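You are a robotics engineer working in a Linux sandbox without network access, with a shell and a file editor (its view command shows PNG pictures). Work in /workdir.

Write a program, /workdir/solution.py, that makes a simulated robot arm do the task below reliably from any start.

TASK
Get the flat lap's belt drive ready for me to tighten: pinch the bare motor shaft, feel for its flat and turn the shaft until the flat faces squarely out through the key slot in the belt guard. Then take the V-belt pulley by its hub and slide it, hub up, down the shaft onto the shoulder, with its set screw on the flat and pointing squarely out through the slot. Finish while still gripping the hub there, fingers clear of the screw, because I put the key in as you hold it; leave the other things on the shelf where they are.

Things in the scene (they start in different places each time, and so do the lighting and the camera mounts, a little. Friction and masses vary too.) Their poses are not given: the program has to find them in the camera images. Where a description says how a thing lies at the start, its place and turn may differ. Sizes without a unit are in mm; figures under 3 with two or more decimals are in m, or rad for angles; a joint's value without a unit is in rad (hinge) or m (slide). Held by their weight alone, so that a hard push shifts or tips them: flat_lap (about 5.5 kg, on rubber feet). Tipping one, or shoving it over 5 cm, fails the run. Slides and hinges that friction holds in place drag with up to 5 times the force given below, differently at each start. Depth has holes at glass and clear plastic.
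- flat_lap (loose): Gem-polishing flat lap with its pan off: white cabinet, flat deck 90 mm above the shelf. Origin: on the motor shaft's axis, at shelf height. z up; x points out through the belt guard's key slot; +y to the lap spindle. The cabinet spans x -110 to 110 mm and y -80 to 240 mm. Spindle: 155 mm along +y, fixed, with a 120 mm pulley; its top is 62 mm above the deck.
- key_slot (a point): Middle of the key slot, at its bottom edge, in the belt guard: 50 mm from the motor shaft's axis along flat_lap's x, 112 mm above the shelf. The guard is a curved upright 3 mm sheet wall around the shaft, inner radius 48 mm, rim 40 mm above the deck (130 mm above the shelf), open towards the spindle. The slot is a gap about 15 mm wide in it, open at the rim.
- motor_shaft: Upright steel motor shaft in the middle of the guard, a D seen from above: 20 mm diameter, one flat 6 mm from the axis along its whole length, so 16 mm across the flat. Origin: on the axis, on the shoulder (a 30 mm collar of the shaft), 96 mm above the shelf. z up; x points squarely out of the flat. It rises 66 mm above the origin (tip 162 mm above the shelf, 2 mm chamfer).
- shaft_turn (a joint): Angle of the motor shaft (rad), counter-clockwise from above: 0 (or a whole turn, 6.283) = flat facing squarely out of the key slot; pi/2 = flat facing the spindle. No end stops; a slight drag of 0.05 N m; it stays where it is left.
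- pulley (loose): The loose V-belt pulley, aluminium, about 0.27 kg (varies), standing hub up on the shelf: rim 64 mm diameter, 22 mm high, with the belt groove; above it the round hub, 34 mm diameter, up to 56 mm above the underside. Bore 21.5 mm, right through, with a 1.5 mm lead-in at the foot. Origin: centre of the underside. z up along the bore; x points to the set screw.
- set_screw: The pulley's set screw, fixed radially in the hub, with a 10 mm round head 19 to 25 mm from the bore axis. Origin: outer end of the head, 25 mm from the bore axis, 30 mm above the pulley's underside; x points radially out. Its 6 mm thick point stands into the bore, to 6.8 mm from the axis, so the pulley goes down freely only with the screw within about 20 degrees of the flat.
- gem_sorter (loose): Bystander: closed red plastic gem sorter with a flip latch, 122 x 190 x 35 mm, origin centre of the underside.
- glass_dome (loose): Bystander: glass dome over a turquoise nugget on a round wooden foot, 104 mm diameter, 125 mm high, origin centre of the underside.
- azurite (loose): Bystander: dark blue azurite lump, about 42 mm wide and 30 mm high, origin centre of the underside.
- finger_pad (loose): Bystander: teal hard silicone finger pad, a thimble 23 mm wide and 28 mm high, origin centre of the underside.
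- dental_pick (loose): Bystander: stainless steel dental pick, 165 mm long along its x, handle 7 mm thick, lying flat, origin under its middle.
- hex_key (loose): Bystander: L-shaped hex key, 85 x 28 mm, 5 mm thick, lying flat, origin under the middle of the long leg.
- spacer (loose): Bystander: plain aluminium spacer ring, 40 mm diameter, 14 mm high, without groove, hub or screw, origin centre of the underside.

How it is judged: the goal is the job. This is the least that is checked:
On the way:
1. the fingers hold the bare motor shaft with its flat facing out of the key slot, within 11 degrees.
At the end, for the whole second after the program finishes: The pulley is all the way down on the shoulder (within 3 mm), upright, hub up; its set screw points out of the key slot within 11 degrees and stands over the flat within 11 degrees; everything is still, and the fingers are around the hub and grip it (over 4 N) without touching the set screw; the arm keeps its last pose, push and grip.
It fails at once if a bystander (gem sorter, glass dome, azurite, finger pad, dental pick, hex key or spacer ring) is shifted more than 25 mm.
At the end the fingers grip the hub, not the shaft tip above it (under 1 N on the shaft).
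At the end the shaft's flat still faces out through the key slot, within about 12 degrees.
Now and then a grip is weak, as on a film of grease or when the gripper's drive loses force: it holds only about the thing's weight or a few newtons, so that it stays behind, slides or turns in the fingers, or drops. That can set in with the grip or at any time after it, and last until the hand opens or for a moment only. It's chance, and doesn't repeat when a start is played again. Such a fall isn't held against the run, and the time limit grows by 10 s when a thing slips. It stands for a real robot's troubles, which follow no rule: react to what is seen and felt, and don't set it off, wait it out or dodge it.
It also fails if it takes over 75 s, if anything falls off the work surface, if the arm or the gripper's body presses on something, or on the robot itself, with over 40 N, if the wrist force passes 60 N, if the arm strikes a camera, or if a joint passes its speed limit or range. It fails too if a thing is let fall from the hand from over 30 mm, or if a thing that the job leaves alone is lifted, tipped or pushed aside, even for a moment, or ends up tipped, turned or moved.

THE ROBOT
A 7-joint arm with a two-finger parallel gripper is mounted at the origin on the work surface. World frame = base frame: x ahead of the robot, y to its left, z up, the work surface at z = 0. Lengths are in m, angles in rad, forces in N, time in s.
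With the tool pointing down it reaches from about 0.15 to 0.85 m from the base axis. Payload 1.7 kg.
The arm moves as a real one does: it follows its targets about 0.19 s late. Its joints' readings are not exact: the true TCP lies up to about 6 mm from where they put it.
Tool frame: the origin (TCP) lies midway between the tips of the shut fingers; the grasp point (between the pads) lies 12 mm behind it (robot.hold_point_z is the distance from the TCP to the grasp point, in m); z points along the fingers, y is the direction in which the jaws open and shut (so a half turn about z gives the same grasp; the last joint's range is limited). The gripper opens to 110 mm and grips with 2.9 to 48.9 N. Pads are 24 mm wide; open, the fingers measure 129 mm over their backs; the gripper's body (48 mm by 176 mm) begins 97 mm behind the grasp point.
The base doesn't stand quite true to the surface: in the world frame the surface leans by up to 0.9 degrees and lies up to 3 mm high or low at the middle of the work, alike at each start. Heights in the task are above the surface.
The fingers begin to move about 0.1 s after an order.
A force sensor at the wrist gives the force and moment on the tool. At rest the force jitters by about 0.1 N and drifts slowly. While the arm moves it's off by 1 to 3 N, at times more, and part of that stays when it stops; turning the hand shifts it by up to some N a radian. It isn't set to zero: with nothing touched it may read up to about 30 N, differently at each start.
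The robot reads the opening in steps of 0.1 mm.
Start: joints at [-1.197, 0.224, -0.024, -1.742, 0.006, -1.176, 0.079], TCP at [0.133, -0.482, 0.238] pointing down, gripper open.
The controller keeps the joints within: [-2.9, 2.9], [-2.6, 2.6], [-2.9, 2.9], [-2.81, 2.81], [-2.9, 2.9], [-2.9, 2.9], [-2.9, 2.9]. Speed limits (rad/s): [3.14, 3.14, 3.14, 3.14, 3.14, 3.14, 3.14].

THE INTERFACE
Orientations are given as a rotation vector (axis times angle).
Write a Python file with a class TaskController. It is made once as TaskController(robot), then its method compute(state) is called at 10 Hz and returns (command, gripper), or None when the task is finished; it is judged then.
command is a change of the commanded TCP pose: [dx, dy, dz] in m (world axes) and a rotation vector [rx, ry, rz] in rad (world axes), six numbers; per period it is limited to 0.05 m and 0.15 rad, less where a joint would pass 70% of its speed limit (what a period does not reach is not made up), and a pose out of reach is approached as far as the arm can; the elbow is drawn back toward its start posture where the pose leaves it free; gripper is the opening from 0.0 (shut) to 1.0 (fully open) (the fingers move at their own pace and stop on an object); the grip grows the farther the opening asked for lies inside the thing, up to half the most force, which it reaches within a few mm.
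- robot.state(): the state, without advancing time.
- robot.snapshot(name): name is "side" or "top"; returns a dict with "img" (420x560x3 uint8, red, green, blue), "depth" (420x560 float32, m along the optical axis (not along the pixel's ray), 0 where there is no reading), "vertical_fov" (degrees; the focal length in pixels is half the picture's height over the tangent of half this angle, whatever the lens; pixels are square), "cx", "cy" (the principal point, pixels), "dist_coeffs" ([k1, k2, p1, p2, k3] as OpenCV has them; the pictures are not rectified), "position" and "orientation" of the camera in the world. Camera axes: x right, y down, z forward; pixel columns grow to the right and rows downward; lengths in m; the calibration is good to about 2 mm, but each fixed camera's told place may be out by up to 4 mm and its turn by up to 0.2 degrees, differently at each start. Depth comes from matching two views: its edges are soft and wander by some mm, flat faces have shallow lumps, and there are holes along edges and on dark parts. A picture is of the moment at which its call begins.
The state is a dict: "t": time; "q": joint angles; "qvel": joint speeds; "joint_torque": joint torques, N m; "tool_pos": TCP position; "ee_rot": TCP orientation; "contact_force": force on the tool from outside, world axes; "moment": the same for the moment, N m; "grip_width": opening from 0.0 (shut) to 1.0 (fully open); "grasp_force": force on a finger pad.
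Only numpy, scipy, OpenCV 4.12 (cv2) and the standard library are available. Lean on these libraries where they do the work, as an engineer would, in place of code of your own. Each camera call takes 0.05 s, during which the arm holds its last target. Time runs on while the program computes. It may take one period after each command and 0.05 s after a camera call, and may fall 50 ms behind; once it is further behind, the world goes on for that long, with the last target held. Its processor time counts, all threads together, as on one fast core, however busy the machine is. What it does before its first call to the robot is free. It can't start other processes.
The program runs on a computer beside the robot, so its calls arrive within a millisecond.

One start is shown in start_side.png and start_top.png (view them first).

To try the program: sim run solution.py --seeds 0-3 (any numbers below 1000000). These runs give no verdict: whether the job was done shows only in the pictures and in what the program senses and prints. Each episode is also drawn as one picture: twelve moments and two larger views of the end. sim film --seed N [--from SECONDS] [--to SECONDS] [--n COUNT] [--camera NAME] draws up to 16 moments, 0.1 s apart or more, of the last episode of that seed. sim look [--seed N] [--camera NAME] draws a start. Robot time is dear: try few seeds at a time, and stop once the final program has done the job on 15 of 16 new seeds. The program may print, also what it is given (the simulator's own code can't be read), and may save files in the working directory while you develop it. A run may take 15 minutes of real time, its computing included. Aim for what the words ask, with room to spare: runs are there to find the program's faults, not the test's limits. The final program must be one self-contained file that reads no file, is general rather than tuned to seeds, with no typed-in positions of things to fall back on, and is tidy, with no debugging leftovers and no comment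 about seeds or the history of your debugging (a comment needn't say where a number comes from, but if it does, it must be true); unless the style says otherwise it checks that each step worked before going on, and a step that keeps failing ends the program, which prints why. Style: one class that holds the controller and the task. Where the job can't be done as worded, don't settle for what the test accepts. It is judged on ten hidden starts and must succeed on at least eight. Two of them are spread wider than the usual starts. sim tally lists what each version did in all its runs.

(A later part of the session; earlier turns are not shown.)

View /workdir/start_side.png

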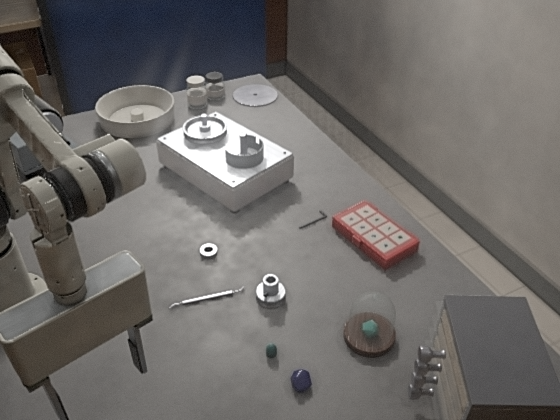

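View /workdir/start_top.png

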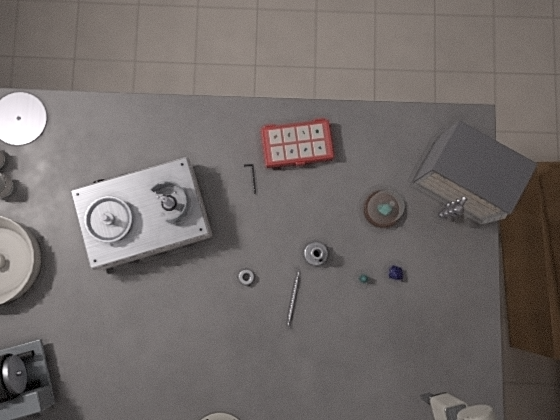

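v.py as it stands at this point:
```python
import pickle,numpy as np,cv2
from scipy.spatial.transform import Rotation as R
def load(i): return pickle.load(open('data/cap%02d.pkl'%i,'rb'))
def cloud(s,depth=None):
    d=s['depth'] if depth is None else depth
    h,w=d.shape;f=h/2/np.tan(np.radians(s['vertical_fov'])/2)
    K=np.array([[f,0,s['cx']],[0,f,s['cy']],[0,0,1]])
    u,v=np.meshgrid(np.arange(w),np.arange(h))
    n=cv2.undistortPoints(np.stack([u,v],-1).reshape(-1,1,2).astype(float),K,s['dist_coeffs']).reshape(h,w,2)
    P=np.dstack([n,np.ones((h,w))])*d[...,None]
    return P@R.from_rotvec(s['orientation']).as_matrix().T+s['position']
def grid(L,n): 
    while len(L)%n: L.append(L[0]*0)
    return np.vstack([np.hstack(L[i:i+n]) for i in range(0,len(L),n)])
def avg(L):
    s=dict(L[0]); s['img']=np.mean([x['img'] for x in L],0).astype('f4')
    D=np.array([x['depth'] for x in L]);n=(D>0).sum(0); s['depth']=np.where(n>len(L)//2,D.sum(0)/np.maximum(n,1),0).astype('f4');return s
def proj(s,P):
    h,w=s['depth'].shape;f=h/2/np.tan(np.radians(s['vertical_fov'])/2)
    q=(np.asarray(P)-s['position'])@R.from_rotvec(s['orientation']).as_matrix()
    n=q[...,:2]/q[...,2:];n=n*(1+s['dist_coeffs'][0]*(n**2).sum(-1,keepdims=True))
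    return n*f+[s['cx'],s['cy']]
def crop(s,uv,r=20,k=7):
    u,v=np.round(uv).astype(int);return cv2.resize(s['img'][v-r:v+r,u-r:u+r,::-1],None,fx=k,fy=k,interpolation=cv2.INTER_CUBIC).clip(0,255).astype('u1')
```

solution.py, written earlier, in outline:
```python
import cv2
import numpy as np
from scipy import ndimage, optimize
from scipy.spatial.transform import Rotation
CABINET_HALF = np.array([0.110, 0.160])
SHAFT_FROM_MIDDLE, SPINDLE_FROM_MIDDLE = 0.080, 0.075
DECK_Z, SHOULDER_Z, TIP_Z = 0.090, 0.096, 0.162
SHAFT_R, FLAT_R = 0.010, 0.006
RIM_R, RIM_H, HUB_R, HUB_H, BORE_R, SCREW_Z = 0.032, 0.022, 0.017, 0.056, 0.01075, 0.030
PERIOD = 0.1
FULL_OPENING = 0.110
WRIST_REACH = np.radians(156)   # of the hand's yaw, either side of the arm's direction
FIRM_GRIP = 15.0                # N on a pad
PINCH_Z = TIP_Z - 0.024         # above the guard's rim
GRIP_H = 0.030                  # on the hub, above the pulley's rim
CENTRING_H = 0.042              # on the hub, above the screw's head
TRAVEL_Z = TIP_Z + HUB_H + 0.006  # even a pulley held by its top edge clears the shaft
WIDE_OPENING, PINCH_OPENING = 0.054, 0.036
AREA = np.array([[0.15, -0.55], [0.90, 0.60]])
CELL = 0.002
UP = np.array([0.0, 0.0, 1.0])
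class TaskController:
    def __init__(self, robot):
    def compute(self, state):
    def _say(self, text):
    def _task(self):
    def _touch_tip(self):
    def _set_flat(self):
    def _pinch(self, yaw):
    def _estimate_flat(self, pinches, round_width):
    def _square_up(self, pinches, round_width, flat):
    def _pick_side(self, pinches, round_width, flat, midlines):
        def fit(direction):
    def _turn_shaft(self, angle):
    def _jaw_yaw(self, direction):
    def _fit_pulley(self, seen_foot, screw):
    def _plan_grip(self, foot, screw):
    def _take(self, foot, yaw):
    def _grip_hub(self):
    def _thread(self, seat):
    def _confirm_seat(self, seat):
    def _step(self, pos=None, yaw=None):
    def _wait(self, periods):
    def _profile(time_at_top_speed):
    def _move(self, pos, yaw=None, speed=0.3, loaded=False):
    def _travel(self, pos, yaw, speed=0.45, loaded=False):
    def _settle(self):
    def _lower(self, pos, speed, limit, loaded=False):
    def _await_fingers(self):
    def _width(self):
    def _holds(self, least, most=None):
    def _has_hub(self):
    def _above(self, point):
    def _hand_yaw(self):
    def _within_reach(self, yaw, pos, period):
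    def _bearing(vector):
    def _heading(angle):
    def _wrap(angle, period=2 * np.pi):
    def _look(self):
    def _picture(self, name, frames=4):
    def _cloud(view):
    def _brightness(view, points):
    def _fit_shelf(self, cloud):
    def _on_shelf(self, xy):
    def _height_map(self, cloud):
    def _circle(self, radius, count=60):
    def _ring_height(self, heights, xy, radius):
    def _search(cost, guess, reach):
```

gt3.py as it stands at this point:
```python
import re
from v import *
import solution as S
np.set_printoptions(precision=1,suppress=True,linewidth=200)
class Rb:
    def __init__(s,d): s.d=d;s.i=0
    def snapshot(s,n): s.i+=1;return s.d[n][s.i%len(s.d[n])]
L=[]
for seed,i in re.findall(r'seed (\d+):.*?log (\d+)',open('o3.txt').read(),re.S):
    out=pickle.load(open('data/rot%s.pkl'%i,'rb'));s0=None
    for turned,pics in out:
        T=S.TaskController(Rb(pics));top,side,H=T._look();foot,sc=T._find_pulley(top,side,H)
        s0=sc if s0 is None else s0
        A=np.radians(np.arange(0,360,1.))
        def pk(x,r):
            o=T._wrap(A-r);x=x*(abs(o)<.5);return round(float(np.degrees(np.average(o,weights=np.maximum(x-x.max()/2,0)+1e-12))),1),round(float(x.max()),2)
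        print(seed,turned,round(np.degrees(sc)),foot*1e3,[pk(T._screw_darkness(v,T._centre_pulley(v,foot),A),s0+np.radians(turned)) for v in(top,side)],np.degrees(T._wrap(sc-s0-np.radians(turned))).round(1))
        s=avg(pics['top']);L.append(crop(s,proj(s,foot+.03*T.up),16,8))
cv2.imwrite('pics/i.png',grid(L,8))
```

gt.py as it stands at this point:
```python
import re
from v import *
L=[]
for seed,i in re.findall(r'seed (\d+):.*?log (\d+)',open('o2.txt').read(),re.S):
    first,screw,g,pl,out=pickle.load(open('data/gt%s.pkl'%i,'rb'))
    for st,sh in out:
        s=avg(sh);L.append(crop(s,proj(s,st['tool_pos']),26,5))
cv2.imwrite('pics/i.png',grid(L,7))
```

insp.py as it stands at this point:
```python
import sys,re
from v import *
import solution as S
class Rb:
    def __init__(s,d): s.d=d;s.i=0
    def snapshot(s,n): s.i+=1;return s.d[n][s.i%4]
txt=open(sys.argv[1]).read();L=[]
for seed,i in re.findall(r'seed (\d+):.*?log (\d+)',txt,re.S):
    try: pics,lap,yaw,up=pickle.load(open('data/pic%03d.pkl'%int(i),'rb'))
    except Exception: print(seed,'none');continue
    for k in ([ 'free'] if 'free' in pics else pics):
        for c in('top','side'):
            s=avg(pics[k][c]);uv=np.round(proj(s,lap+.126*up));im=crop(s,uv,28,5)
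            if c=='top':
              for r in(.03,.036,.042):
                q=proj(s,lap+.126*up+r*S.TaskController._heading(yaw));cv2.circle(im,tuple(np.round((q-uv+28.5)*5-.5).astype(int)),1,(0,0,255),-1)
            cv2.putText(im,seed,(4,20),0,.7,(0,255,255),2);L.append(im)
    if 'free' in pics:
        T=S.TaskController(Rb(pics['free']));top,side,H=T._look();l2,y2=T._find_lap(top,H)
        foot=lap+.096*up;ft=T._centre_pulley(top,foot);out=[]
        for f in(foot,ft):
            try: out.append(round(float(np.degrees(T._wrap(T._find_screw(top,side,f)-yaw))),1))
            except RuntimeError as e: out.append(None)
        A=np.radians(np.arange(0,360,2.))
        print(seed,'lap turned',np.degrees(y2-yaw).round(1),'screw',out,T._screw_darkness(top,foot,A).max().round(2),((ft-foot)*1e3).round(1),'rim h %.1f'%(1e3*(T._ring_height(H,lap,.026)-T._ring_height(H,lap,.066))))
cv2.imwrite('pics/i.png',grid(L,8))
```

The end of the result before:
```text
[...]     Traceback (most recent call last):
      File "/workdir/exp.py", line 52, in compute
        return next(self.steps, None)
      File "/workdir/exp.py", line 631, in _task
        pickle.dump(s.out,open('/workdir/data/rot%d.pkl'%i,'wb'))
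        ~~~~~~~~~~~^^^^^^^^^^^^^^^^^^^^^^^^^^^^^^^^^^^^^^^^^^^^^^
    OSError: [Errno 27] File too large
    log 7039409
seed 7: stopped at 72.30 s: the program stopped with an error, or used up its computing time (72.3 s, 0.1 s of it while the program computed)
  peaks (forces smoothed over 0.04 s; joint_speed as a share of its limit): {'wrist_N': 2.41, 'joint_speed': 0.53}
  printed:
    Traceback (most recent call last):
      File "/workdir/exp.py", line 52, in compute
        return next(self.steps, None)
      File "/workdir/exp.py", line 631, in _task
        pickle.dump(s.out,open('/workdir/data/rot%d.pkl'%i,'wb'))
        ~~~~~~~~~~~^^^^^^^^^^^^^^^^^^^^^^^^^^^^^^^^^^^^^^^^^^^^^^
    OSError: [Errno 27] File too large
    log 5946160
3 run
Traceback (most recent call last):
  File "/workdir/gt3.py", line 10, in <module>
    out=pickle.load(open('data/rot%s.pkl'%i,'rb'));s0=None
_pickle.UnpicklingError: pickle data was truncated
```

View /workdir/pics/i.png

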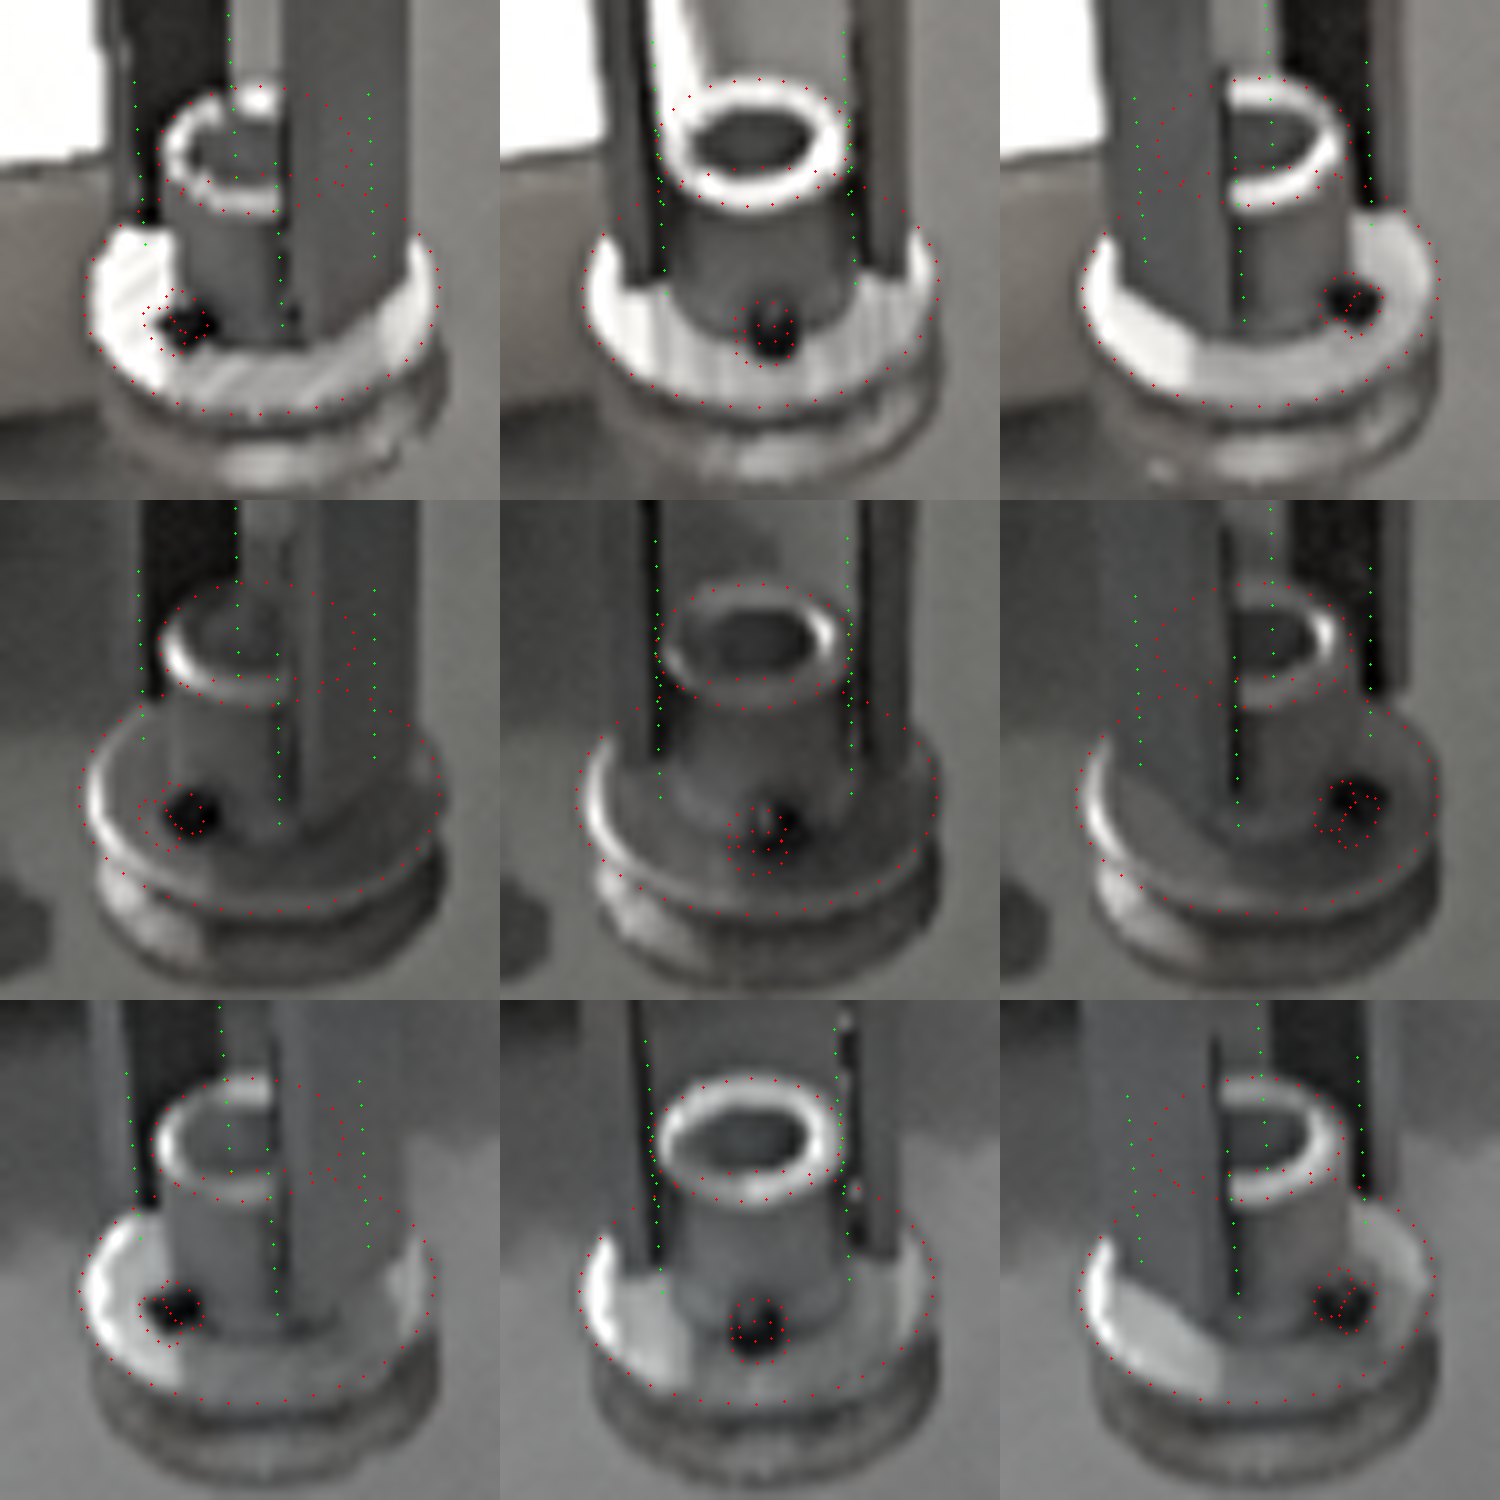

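```bash
cd /workdir; ls -la data/rot*; cat >> v.py <<'E'
def salvage(fn):
    u=pickle._Unpickler(open(fn,'rb'))
    try: return u.load()
    except Exception:
        return [x for st in u.metastack+[u.stack] for x in st if isinstance(x,tuple) and len(x)==2 and isinstance(x[1],dict) and 'side' in x[1]]
E
sed -i "s/pickle.load(open('data\/rot%s.pkl'%i,'rb'))/salvage('data\/rot%s.pkl'%i)/; s/grid(L,8)/grid(L,len(out))/" gt3.py; python3 gt3.py
```

View /workdir/pics/i.png

```text
-rw-r--r-- 1 agent agent 67108864 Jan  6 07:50 data/rot5946160.pkl
-rw-r--r-- 1 agent agent 67108864 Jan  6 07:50 data/rot7039409.pkl
-rw-r--r-- 1 agent agent 67108864 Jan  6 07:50 data/rot9266691.pkl
2 0 343 [ 620.  -273.6   -5.9] [(0.9, 0.12), (-0.8, 0.34)] 0.0
2 0 343 [ 625.5 -277.5   -5.9] [(1.0, 0.13), (-0.7, 0.33)] 0.2
2 60 44 [ 625. -278.   -6.] [(1.3, 0.44), (-26.3, 0.0)] 1.2
2 120 109 [ 625.5 -278.2   -6. ] [(5.4, 0.39), (6.7, 0.13)] 5.5
2 180 171 [ 625.8 -278.2   -5.9] [(7.9, 0.36), (8.3, 0.32)] 8.1
6 0 353 [ 491.4 -108.4    0.3] [(1.2, 0.4), (-2.4, 0.47)] 0.0
6 0 352 [ 490.4 -114.2    0.3] [(1.0, 0.42), (-5.4, 0.47)] -0.6
6 60 53 [ 490.5 -114.4    0.4] [(0.2, 0.31), (-0.4, 0.0)] 0.2
6 120 119 [ 490.8 -114.5    0.3] [(6.0, 0.35), (10.2, 0.09)] 6.5
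6 180 182 [ 490.8 -114.7    0.3] [(9.1, 0.32), (10.3, 0.22)] 9.4
7 0 249 [ 617.2 -202.3   -2.8] [(-0.8, 0.52), (2.7, 0.41)] 0.0
7 0 249 [ 615.8 -207.8   -2.7] [(-0.7, 0.54), (3.6, 0.31)] 0.3
7 60 303 [ 616.1 -208.2   -2.7] [(-6.8, 0.25), (-6.1, 0.36)] -6.5
7 120 0 [ 616.1 -208.1   -2.8] [(-8.2, 0.18), (-13.5, 0.13)] -9.4
7 180 63 [ 616.2 -207.9   -2.7] [(-5.9, 0.45), (0.5, 0.0)] -6.0
```

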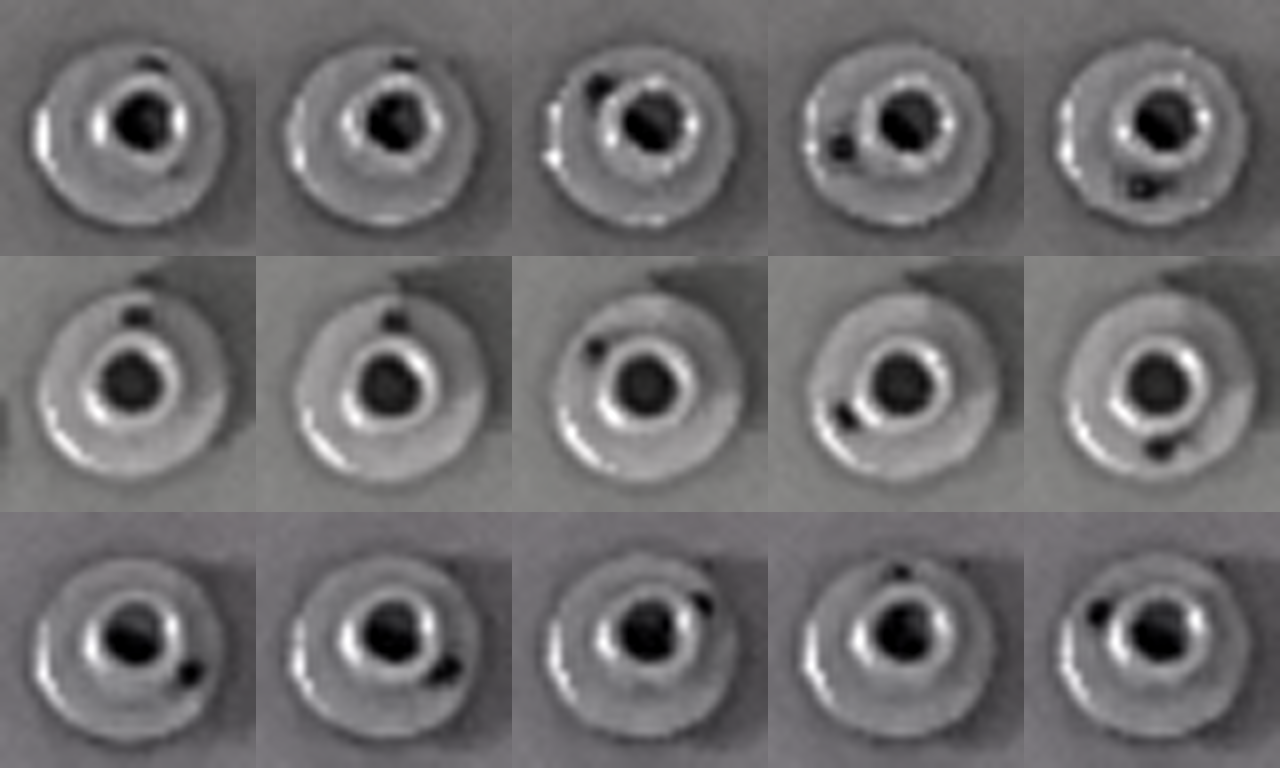

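```bash
cd /workdir; cat > gt4.py <<'E'
import re
from v import *
import solution as S
from solution import *
np.set_printoptions(precision=1,suppress=True,linewidth=200)
class Rb:
    def __init__(s,d): s.d=d;s.i=0
    def snapshot(s,n): s.i+=1;return s.d[n][s.i%len(s.d[n])]
D=[]
for seed,i in re.findall(r'seed (\d+):.*?log (\d+)',open('o3.txt').read(),re.S):
    out=salvage('data/rot%s.pkl'%i);row=[];s0=None
    for turned,pics in out[1:]:
        T=S.TaskController(Rb(pics));top,side,H=T._look();foot,sc=T._find_pulley(top,side,H);s0=sc if s0 is None else s0
        row.append((T,top,side,foot,s0+np.radians(turned),pics))
    D.append(row)
if __name__=='__main__':
  L=[]
  for row in D:
    for T,top,side,f,y,pics in row:
        s=avg(pics['top']);uv=np.round(proj(s,f+.03*T.up));im=crop(s,uv,16,15);im=np.clip(im*1.3,0,255).astype('u1');h=T._heading(y);n=T._heading(y+np.pi/2)
        Q=[f+.022*T.up+T._circle(.032,40),f+.056*T.up+T._circle(.017,24),f+.056*T.up+T._circle(.01075,24),[f+.03*T.up+a*h+b*n for a in(.019,.022,.025) for b in(-.005,0,.005)]]
        for k,P in enumerate(Q):
            for q in proj(s,P): cv2.circle(im,tuple(np.round((q-uv+16.5)*15-.5).astype(int)),1,(0,0,255),-1)
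        L.append(im)
  cv2.imwrite('pics/i.png',grid(L,4))
E
python3 gt4.py
```

View /workdir/pics/i.png

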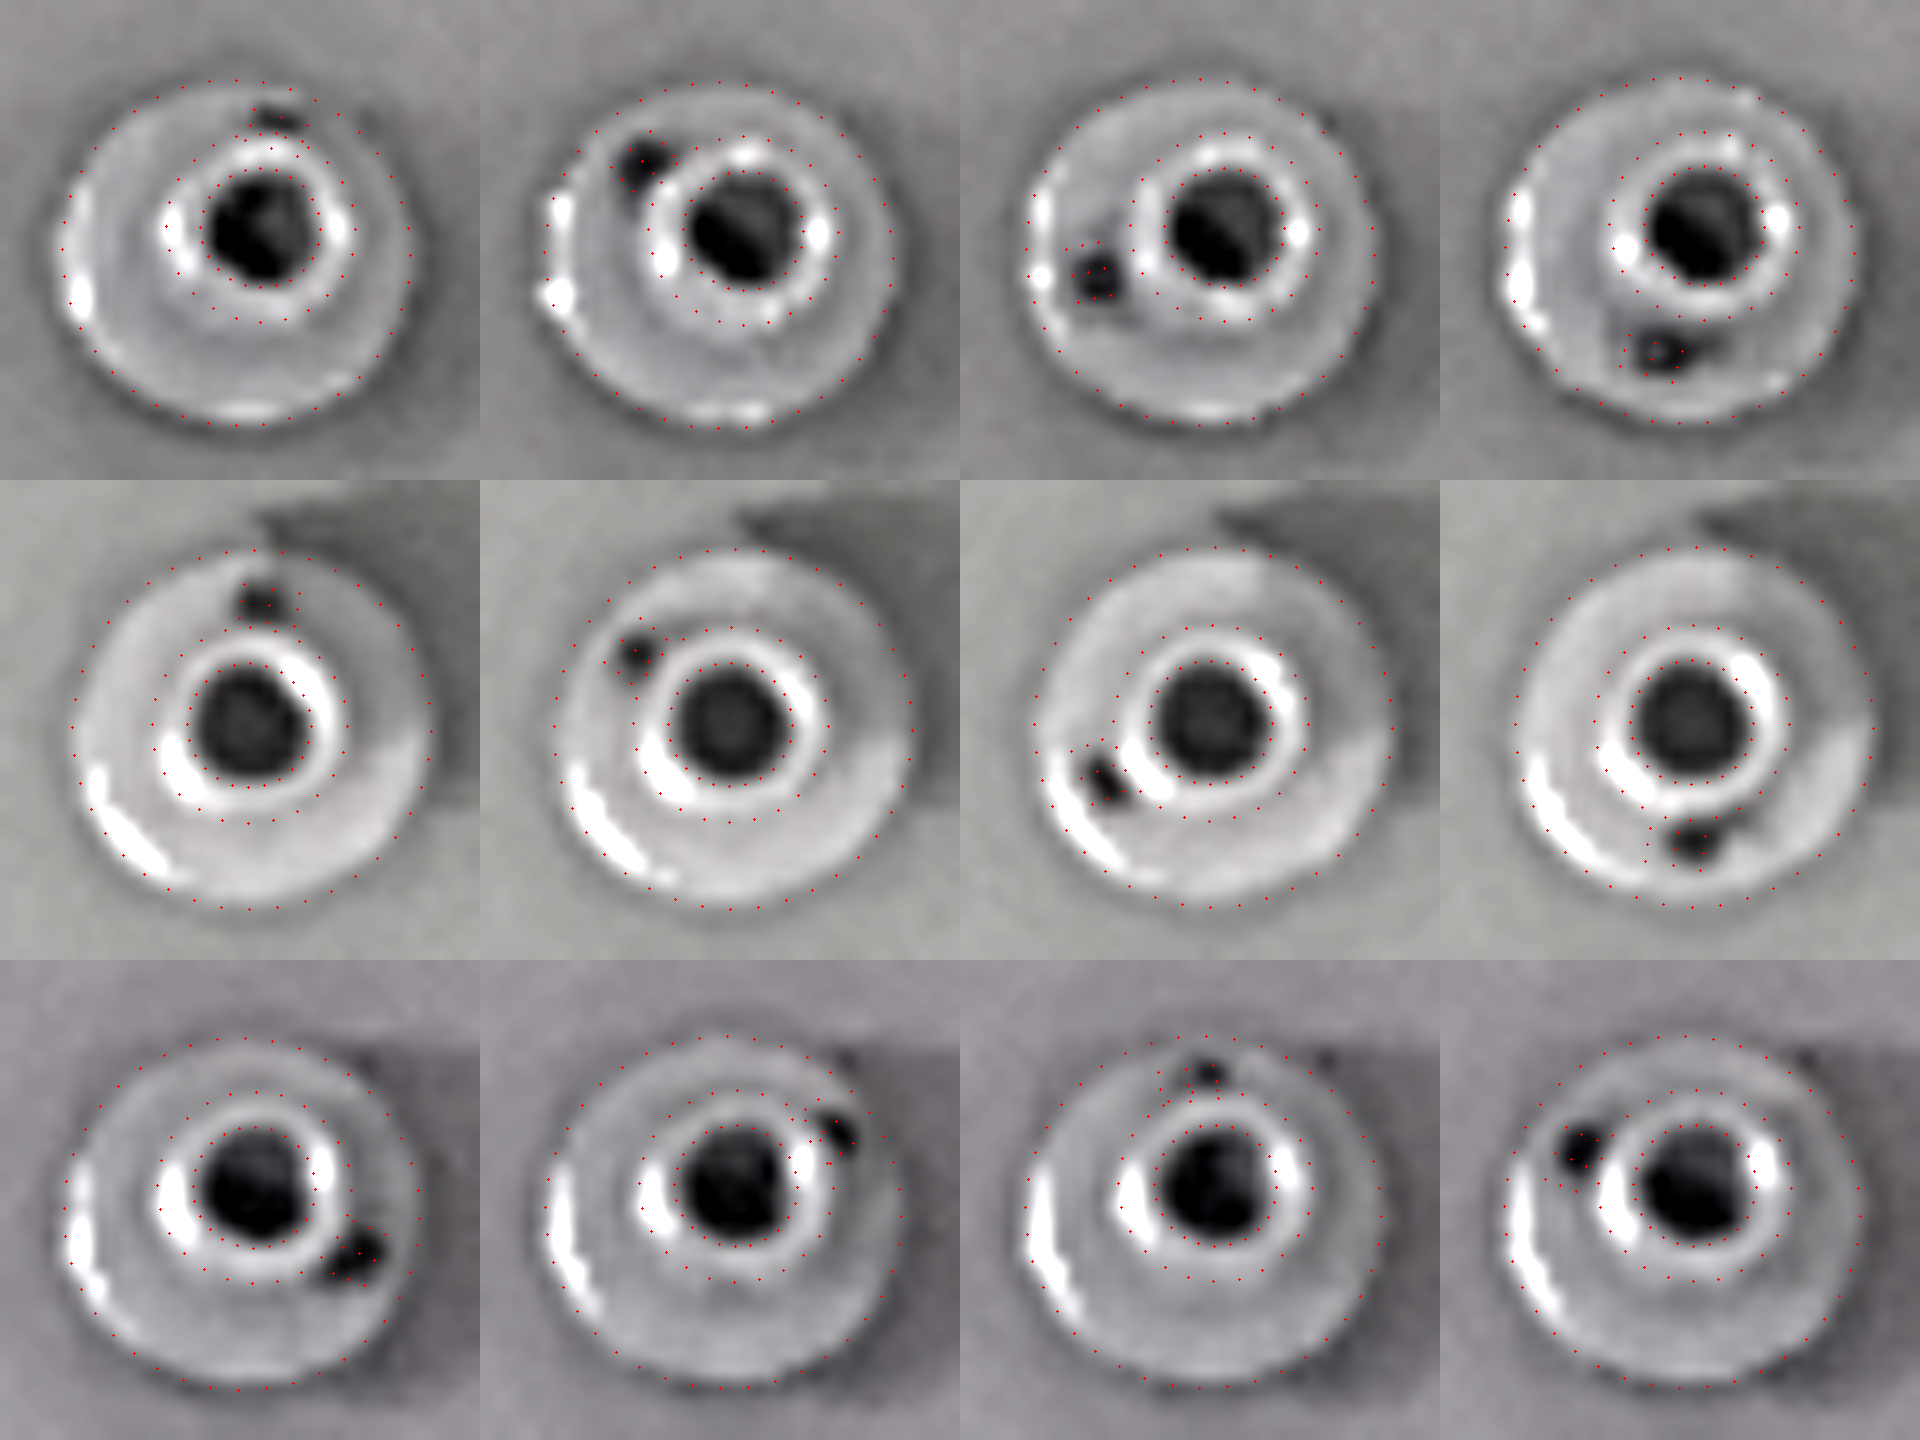

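```bash
cd /workdir; cat > gt5.py <<'E'
from gt4 import *
def dark(self,view,foot,angles,th,w=.004,rs=(.020,.022,.024),floor=0):
        grid = np.array(np.meshgrid(rs, *[np.linspace(-w, w, 5)] * 2))
        out, aside, rise = grid[:, np.hypot(grid[1], grid[2]) < w*1.15, None]
        points = (out * self._heading(angles)[:, None] + aside * self._heading(angles + np.pi / 2)[:, None]+ (SCREW_Z + rise) * UP)
        sight = self.lean.inv().apply(view["pos"] - foot)
        slope = sight[:2] / sight[2]
        climb = np.clip(-(points[..., :2] @ slope) / (slope @ slope), 0, HUB_H - points[..., 2])
        shown = np.linalg.norm(points[..., :2] + climb[..., None] * slope, axis=-1) > HUB_R + 0.0005
        grey = self._brightness(view, foot + points @ self.lean.as_matrix().T)
        return np.mean(shown * np.clip(th - grey / np.median(grey[shown]), 0,th-floor), 1)
A=np.radians(np.arange(0,360,1.))
def pk(T,x,r):
    o=T._wrap(A-r);x=x*(abs(o)<.5);return np.degrees(np.average(o,weights=np.maximum(x-x.max()/2,0)+1e-12)) if x.max()>.02 else np.nan
if __name__=='__main__':
 for cam in(1,2):
  for th,w in((.8,.004),(.7,.004),(.6,.004),(.5,.004),(.7,.002),(.55,.002)):
    E=np.array([[pk(r[0],dark(r[0],r[cam],r[0]._centre_pulley(r[cam],r[3]),A,th,w),r[4]) for r in row] for row in D])
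    print(cam,th,w,*E,np.nanstd(E,1))
E
python3 gt5.py
```

```text
1 0.8 0.004 [0.8 1.1 5.2 7.7] [1.7 0.8 6.6 9.7] [-1.  -7.  -8.5 -6.2] [2.9 3.6 2.8]
1 0.7 0.004 [0.4 1.  5.1 8.1] [2.3 0.9 6.7 9.6] [-1.3 -6.3 -9.1 -6.1] [3.1 3.5 2.8]
1 0.6 0.004 [-0.1  0.9  5.2  8.8] [2.8 0.9 6.9 9.6] [-1.4 -5.9 -9.6 -6.1] [3.5 3.4 2.9]
1 0.5 0.004 [nan 0.7 5.3 9.9] [3.2 0.7 6.9 9.7] [-1.5 -5.8 -9.7 -6. ] [3.8 3.5 2.9]
1 0.7 0.002 [-0.   0.8  5.2  8.1] [2.8 0.9 6.8 9.5] [-1.3 -5.9 -9.4 -6. ] [3.3 3.4 2.9]
1 0.55 0.002 [-1.6  0.7  5.5 10.3] [3.2 0.8 7.  9.6] [-1.3 -5.7 -9.6 -5.9] [4.6 3.4 2.9]
2 0.8 0.004 [-0.9  nan  6.5  8.1] [-4.8  nan 10.8 10.9] [  3.4  -6.3 -13.7   nan] [3.9 7.4 7. ]
2 0.7 0.004 [-1.   nan  6.   8.2] [-3.2  nan 10.5 11.2] [  3.1  -5.1 -13.3   nan] [3.9 6.6 6.7]
2 0.6 0.004 [-1.2  nan  5.6  8.3] [-1.5  nan 10.4 11.6] [  3.2  -3.9 -13.9   nan] [4.  5.9 7. ]
2 0.5 0.004 [-1.2  nan  4.8  8.5] [ 0.3  nan  nan 12.1] [ 3.3 -3.4  nan  nan] [4.  5.9 3.4]
2 0.7 0.002 [-0.3  nan  5.2  7. ] [-0.   nan  8.3  8.3] [  3.4  -4.2 -11.2   nan] [3.1 4.  6. ]
2 0.55 0.002 [-0.3  nan  4.   7. ] [1.6 nan 7.6 8.7] [  3.4  -3.7 -11.    nan] [3.  3.1 5.9]
```

```bash
cd /workdir; cat > gt6.py <<'E'
from gt5 import *
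def centre(self,view,foot,edges,cap=None):
        circles = np.array([[self._circle(r + d * o) + z * self.up for d in (-0.0015, 0.0015)] for r, z, o in edges])
        def cost(xy):
            grey = self._brightness(view, circles + [*xy, foot[2]]);step = grey[:, 0] - grey[:, 1]
            return -np.sum(np.sign(step) * (np.sqrt(np.abs(step) + 4) - 2))
        return np.array([*self._search(cost, foot, 0.002), foot[2]])
B,Hb,Rm=(BORE_R, HUB_H, -1), (HUB_R, HUB_H, 1), (RIM_R, RIM_H, 1)
def light(T,v,f,rs=(.027,.029,.031)):
    c=T._circle(1.);g=np.mean([T._brightness(v,f+RIM_H*T.up+r*c) for r in rs],0);m=(g/g.mean())@c/len(c)*2
    return m
if __name__=='__main__':
  for name,ed in(('all',[B,Hb,Rm]),('bore',[B]),('hub',[Hb]),('rim',[Rm])):
    E=np.array([[pk(r[0],dark(r[0],r[1],centre(r[0],r[1],r[3],ed),A,.7),r[4]) for r in row] for row in D])
    print(name,*E,np.nanstd(E,1),[np.mean([centre(r[0],r[1],r[3],ed)-r[3] for r in row],0)[:2]*1e3 for row in D])
  for row in D: print([(round(np.degrees(np.arctan2(m[1],m[0]))),round(float(np.linalg.norm(m)),2)) for m in [light(r[0],r[1],r[3]) for r in row]])
  for i in range(16):
    T=S.TaskController(Rb(load(i)));top,side,H=T._look();f,sc=T._find_pulley(top,side,H);m=light(T,top,f);print((round(np.degrees(np.arctan2(m[1],m[0]))),round(float(np.linalg.norm(m)),2)),end=' ')
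E
python3 gt6.py
```

```text
all [0.4 1.  5.1 8.1] [2.3 0.9 6.7 9.6] [-1.3 -6.3 -9.1 -6.1] [3.1 3.5 2.8] [array([-0.,  0.]), array([-0., -0.]), array([0., 0.])]
bore [1.7 3.4 5.2 6.8] [2.1 0.9 7.1 9.7] [-2.3 -6.9 -9.8 -5.9] [1.9 3.6 2.7] [array([ 0.2, -0.5]), array([ 0.1, -0. ]), array([0.2, 0.2])]
hub [ 0.2 -3.2  2.5  9.7] [ 1.8  0.4  6.1 10.2] [ 1.4 -4.8 -9.4 -9.1] [4.7 3.8 4.4] [array([-0.8,  0.8]), array([-0.2,  0.3]), array([-0.8,  0.2])]
rim [0.1 1.5 5.5 8.2] [2.9 1.3 6.8 9.3] [-2.5 -6.7 -8.4 -4.8] [3.2 3.2 2.2] [array([ 0.1, -0. ]), array([ 0.1, -0.3]), array([ 0.4, -0.3])]
[(120, 0.19), (109, 0.12), (92, 0.11), (92, 0.14)]
[(138, 0.23), (136, 0.2), (127, 0.18), (124, 0.2)]
[(104, 0.21), (105, 0.24), (117, 0.24), (112, 0.2)]
(137, 0.1) (24, 0.16) (115, 0.18) (85, 0.13) (95, 0.18) (102, 0.21) (137, 0.23) (124, 0.1) (69, 0.24) (78, 0.24) (114, 0.14) (67, 0.2) (23, 0.16) (57, 0.12) (76, 0.19) (61, 0.2)
```

```bash
cd /workdir; cat > gt7.py <<'E'
from gt6 import *
G={s:pickle.load(open('data/gt%s.pkl'%i,'rb')) for s,i in re.findall(r'seed (\d+):.*?log (\d+)',open('o2.txt').read(),re.S)}
for seed,i in re.findall(r'seed (\d+):.*?log (\d+)',open('o1.txt').read(),re.S):
    T=S.TaskController(Rb(G[seed][0]));top,side,H=T._look();f,sc=T._find_pulley(top,side,H);m=light(T,top,f);l=m/max(np.linalg.norm(m),.15)
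    c0=4.3*l@T._heading(sc+np.pi/2)
    pics,lap,yaw,up=pickle.load(open('data/pic%03d.pkl'%int(i),'rb'));T.robot=Rb(pics['free']);top,side,H=T._look()
    f1=lap+.096*up;f2=centre(T,top,centre(T,top,f1,[Rm]),[Rm]);m2=light(T,top,f2)
    c1=4.3*l@T._heading(yaw+np.pi/2)
    print(seed,'predicted true %.1f'%c0,'seen corrected',np.array([pk(T,dark(T,top,x,A,.7),yaw) for x in(f1,f2)])+c1,'c1 %.1f'%c1,m[:2]*10,m2[:2]*10)
E
python3 gt7.py
```

```text
2 predicted true 3.2 seen corrected [-5.7 -2.8] c1 3.2 [-0.8  1.7] [-0.1  1.6]
3 predicted true -3.3 seen corrected [-8.1 -5.8] c1 3.7 [0.1 1.3] [-0.4  2. ]
4 predicted true 0.5 seen corrected [3.1 4.2] c1 4.0 [-0.1  1.8] [-0.9  1.6]
5 predicted true 4.1 seen corrected [10.4 12. ] c1 4.2 [0.9 2.2] [1.2 2.1]
6 predicted true 2.5 seen corrected [2.  4.4] c1 2.6 [-1.7  1.5] [-2.1  2. ]
7 predicted true -2.3 seen corrected [-6.7 -4.6] c1 4.0 [-0.5  2.1] [-1.   2.7]
```

```bash
cd /workdir; cat > e7.py <<'E'

_T=TaskController
class TaskController(_T):
    def _set_flat(s):
        s.opening = WIDE_OPENING;yield from s._wait(5);yield from s._lower(s.base + PINCH_Z * s.up, speed=0.05, limit=10.0)
        for o in(-np.pi/3,0,np.pi/3): yield from s._pinch(s.slot_yaw+o)
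        s.opening = WIDE_OPENING;yield from s._await_fingers()
    def _fit_pulley(s,seen,screw):
        foot=seen+s.base-s.lap;print('screw',np.degrees(screw))
        yield from s._travel(foot+(HUB_H+.012)*s.up,s._within_reach(screw-np.pi/2,foot,np.pi));yield from s._settle();yield from s._lower(foot+.042*s.up,.05,8);yield from s._settle();yield from s._grip_hub()
        print('hub',s._width())
        for side in(1,1,-1,-1,1):
            s.opening=WIDE_OPENING;yield from s._await_fingers();yield from s._move(foot+.042*s.up)
            phi=np.radians(42);j=screw+side*phi;ext=.025*np.cos(phi)+.005*np.sin(phi)
            p=foot+(ext-.017)/2*s._heading(j)+.006*s._heading(j-side*np.pi/2)
            yield from s._move(p+.042*s.up,s._within_reach(j-np.pi/2,foot,np.pi));yield from s._settle()
            r=yield from s._lower(p+.026*s.up,.04,8);yield from s._settle();o=[]
            for op in (.048,.045,.042,.039,.036,0,0,0,0,0):
                s.opening=op;yield from s._step();o.append('%.1f/%.0f'%(s._width()*1e3,s.state['grasp_force']))
            e=s._width()+.0008-.017;ph=np.arctan(.2)+np.arccos(min(e/np.hypot(.025,.005),1))
            print(side,r,*o[3:],'err %.1f'%np.degrees(side*(phi-ph)))
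        s.opening=WIDE_OPENING;yield from s._await_fingers();yield from s._travel(*s.lookout);yield from s._settle()
        f,sc=s._find_pulley(*s._look());print('after',((f-seen)*1e3).round(1),round(np.degrees(sc-screw),1))
        return 'seated'
E
cat solution.py e7.py > exp.py; sim run exp.py --seeds 2,5,6,7 | grep -v drawn
```

```text
seed 2: ran (39.71 s, 0.21 s of it while the program computed)
  peaks (forces smoothed over 0.04 s; joint_speed as a share of its limit): {'wrist_N': 17.41, 'joint_speed': 0.41}
  printed:
    screw 343.2584123668207
    hub 0.03308174732644553
    1 False 42.4/0 39.5/0 37.1/24 37.0/24 37.0/24 37.0/24 37.0/24 err -4.7
    1 False 42.4/0 39.5/0 37.0/24 36.9/24 36.9/24 36.9/24 36.9/24 err -5.2
    -1 False 42.4/0 39.5/0 36.6/9 35.5/24 33.6/6 33.6/6 33.6/6 err 16.4
    -1 False 42.4/0 39.5/0 36.5/0 33.3/24 33.3/24 33.3/24 33.3/24 err 17.1
    1 False 42.4/0 41.2/24 41.2/24 41.2/24 41.2/24 41.2/24 41.2/24 err 19.7
    after [-0.4 -4.3  0. ] -317.0
     37.9 s  the pulley is on the shoulder, held by its hub, its screw facing the slot
seed 5: ran (39.19 s, 0.19 s of it while the program computed)
  peaks (forces smoothed over 0.04 s; joint_speed as a share of its limit): {'wrist_N': 13.35, 'joint_speed': 0.39}
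  printed:
    screw 319.59992102839095
    hub 0.03308174732644553
    1 False 42.4/0 39.5/4 38.3/24 38.3/24 38.3/24 38.3/24 38.3/24 err 0.8
    1 False 42.4/0 39.5/3 38.2/24 38.2/24 38.2/24 38.2/24 38.2/24 err 0.3
    -1 False 42.4/0 39.5/0 36.5/0 34.3/24 34.3/24 34.3/24 34.3/24 err 14.1
    -1 False 42.4/0 39.5/0 36.5/0 34.1/24 34.1/24 34.1/24 34.1/24 err 14.9
    1 False 42.4/0 39.5/4 38.3/24 38.3/24 38.3/24 38.3/24 38.3/24 err 0.8
    after [-0.7 -0.6  0. ] 1.0
     37.4 s  the pulley is on the shoulder, held by its hub, its screw facing the slot
seed 6: ran (40.48 s, 0.17 s of it while the program computed)
  peaks (forces smoothed over 0.04 s; joint_speed as a share of its limit): {'wrist_N': 19.95, 'joint_speed': 0.51}
  printed:
    screw 352.9087837539026
    hub 0.03308174732644553
    1 False 42.4/0 39.5/1 37.8/24 37.8/24 37.8/24 37.8/24 37.8/24 err -1.3
    1 False 42.4/0 39.5/1 37.7/24 37.7/24 37.7/24 37.7/24 37.7/24 err -1.8
    -1 False 42.4/0 39.5/0 36.5/1 34.5/24 34.5/24 34.5/24 34.5/24 err 13.3
    -1 False 42.4/0 39.5/0 36.5/1 34.3/24 34.3/24 34.3/24 34.3/24 err 14.1
    1 False 42.4/0 39.5/2 37.9/24 37.9/24 37.9/24 37.9/24 37.9/24 err -0.8
    after [-0.6 -0.1  0. ] -0.7
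     38.7 s  the pulley is on the shoulder, held by its hub, its screw facing the slot
seed 7: ran (39.5 s, 0.2 s of it while the program computed)
  peaks (forces smoothed over 0.04 s; joint_speed as a share of its limit): {'wrist_N': 12.54, 'joint_speed': 0.39}
  printed:
    screw 249.12489696931766
    hub 0.03308174732644553
    1 False 42.4/0 39.5/0 36.6/8 35.3/24 35.3/24 35.3/24 35.3/24 err -10.9
    1 False 42.4/0 39.5/0 36.5/4 35.0/24 33.3/24 33.3/24 33.3/24 err -17.1
    -1 False 42.4/0 40.0/24 40.0/24 40.0/24 40.0/24 40.0/24 40.0/24 err -9.8
    -1 False 42.4/0 40.0/24 40.0/24 40.0/24 40.0/24 40.0/24 40.0/24 err -9.8
    1 False 42.4/0 39.5/0 36.5/0 33.3/24 33.3/24 33.3/24 33.3/24 err -17.1
    after [ 1.6 -1.7 -0. ] -13.4
     37.7 s  the pulley is on the shoulder, held by its hub, its screw facing the slot
4 run
```

```bash
cd /workdir; python3 - <<'E'
s=open('e7.py').read()
a=s.index("        for side in(1,1");b=s.index("        s.opening=WIDE_OPENING;yield from s._await_fingers();yield from s._travel(*s.look")
s=s[:a]+'''        for deg in(27,-27,-21,33,21,-33,-27,27,0):
            s.opening=WIDE_OPENING;yield from s._await_fingers()
            j=screw+np.radians(deg)
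            p=foot+.0035*s._heading(j)+.004*np.sign(deg)*s._heading(j-np.pi/2)
            yield from s._move(p+s._above(foot)*s.up,s._within_reach(j-np.pi/2,foot,np.pi));yield from s._settle()
            if s._above(foot)>.03: yield from s._lower(p+.026*s.up,.04,8);yield from s._settle()
            o=[]
            for op in (.047,.044,.041,.038,0,0,0,0):
                s.opening=op;yield from s._step();o.append('%.2f/%.0f'%(s._width()*1e3,s.state['grasp_force']))
            print(deg,*o[2:])
'''+s[b:]
open('e8.py','w').write(s)
E
cat solution.py e8.py > exp.py; sim run exp.py --seeds 2,5,7 | grep -v drawn
```

```text
seed 2: ran (41.78 s, 0.17 s of it while the program computed)
  peaks (forces smoothed over 0.04 s; joint_speed as a share of its limit): {'wrist_N': 17.41, 'joint_speed': 0.41}
  printed:
    screw 343.2584123668207
    hub 0.03308174732644553
    27 44.51/0 41.47/0 39.89/24 39.89/24 39.89/24 39.89/24
    -27 44.51/0 41.47/0 38.92/24 38.80/24 38.80/24 38.80/24
    -21 44.51/0 41.47/0 39.65/24 39.65/24 39.65/24 39.65/24
    33 44.51/0 41.47/0 38.80/24 38.80/24 38.80/24 38.80/24
    21 44.51/0 41.47/3 40.50/24 40.50/24 40.50/24 40.50/24
    -33 44.51/0 41.47/0 38.55/8 37.58/24 37.58/24 37.58/24
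    -27 44.51/0 41.47/0 38.80/22 38.68/24 38.68/24 38.68/24
    27 44.51/0 41.47/0 39.77/24 39.77/24 39.77/24 39.77/24
    0 44.51/0 41.60/7 41.11/24 41.11/24 41.11/24 41.11/24
    after [-0.3 -1.9  0.1] 2.0
     40.0 s  the pulley is on the shoulder, held by its hub, its screw facing the slot
seed 5: ran (41.77 s, 0.17 s of it while the program computed)
  peaks (forces smoothed over 0.04 s; joint_speed as a share of its limit): {'wrist_N': 13.34, 'joint_speed': 0.39}
  printed:
    screw 319.59992102839095
    hub 0.03308174732644553
    27 44.51/0 41.47/3 40.62/24 40.62/24 40.62/24 40.62/24
    -27 44.51/0 41.47/0 38.55/11 37.95/24 37.95/24 37.95/24
    -21 44.51/0 41.47/0 39.04/24 38.92/24 38.92/24 38.92/24
    33 44.51/0 41.47/0 39.89/24 39.89/24 39.89/24 39.89/24
    21 44.51/0 41.60/7 40.99/24 40.99/24 40.99/24 40.99/24
    -33 44.51/0 41.47/0 38.43/0 36.12/24 36.12/24 36.12/24
    -27 44.51/0 41.47/0 38.55/6 37.46/24 37.46/24 37.46/24
    27 44.51/0 41.47/3 40.62/24 40.62/24 40.62/24 40.62/24
    0 44.51/0 41.60/7 40.99/24 40.99/24 40.99/24 40.99/24
    after [-1.9  0.9 -0.1] 3.3
     40.0 s  the pulley is on the shoulder, held by its hub, its screw facing the slot
seed 7: ran (41.87 s, 0.17 s of it while the program computed)
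  peaks (forces smoothed over 0.04 s; joint_speed as a share of its limit): {'wrist_N': 12.54, 'joint_speed': 0.39}
  printed:
    screw 249.12489696931766
    hub 0.03308174732644553
    27 44.51/0 41.47/0 39.04/24 39.04/24 39.04/24 39.04/24
    -27 44.51/0 41.47/0 39.77/24 39.77/24 39.77/24 39.77/24
    -21 44.51/0 41.47/2 40.38/24 40.38/24 40.38/24 40.38/24
    33 44.51/0 41.47/0 38.55/8 37.58/24 37.58/24 37.58/24
    21 44.51/0 41.47/0 39.77/24 39.77/24 33.20/24 33.20/24
    -33 44.51/0 41.47/0 39.65/24 39.65/24 39.65/24 39.65/24
    -27 44.51/0 41.47/0 38.80/21 38.55/24 38.55/24 38.55/24
    27 44.51/0 41.47/0 38.43/0 33.32/24 33.32/24 33.32/24
    0 44.51/0 41.47/0 38.43/0 33.32/24 33.32/24 33.32/24
    after [ 1.9 -4.4 -0. ] -46.9
     40.1 s  the pulley is on the shoulder, held by its hub, its screw facing the slot
3 run
```

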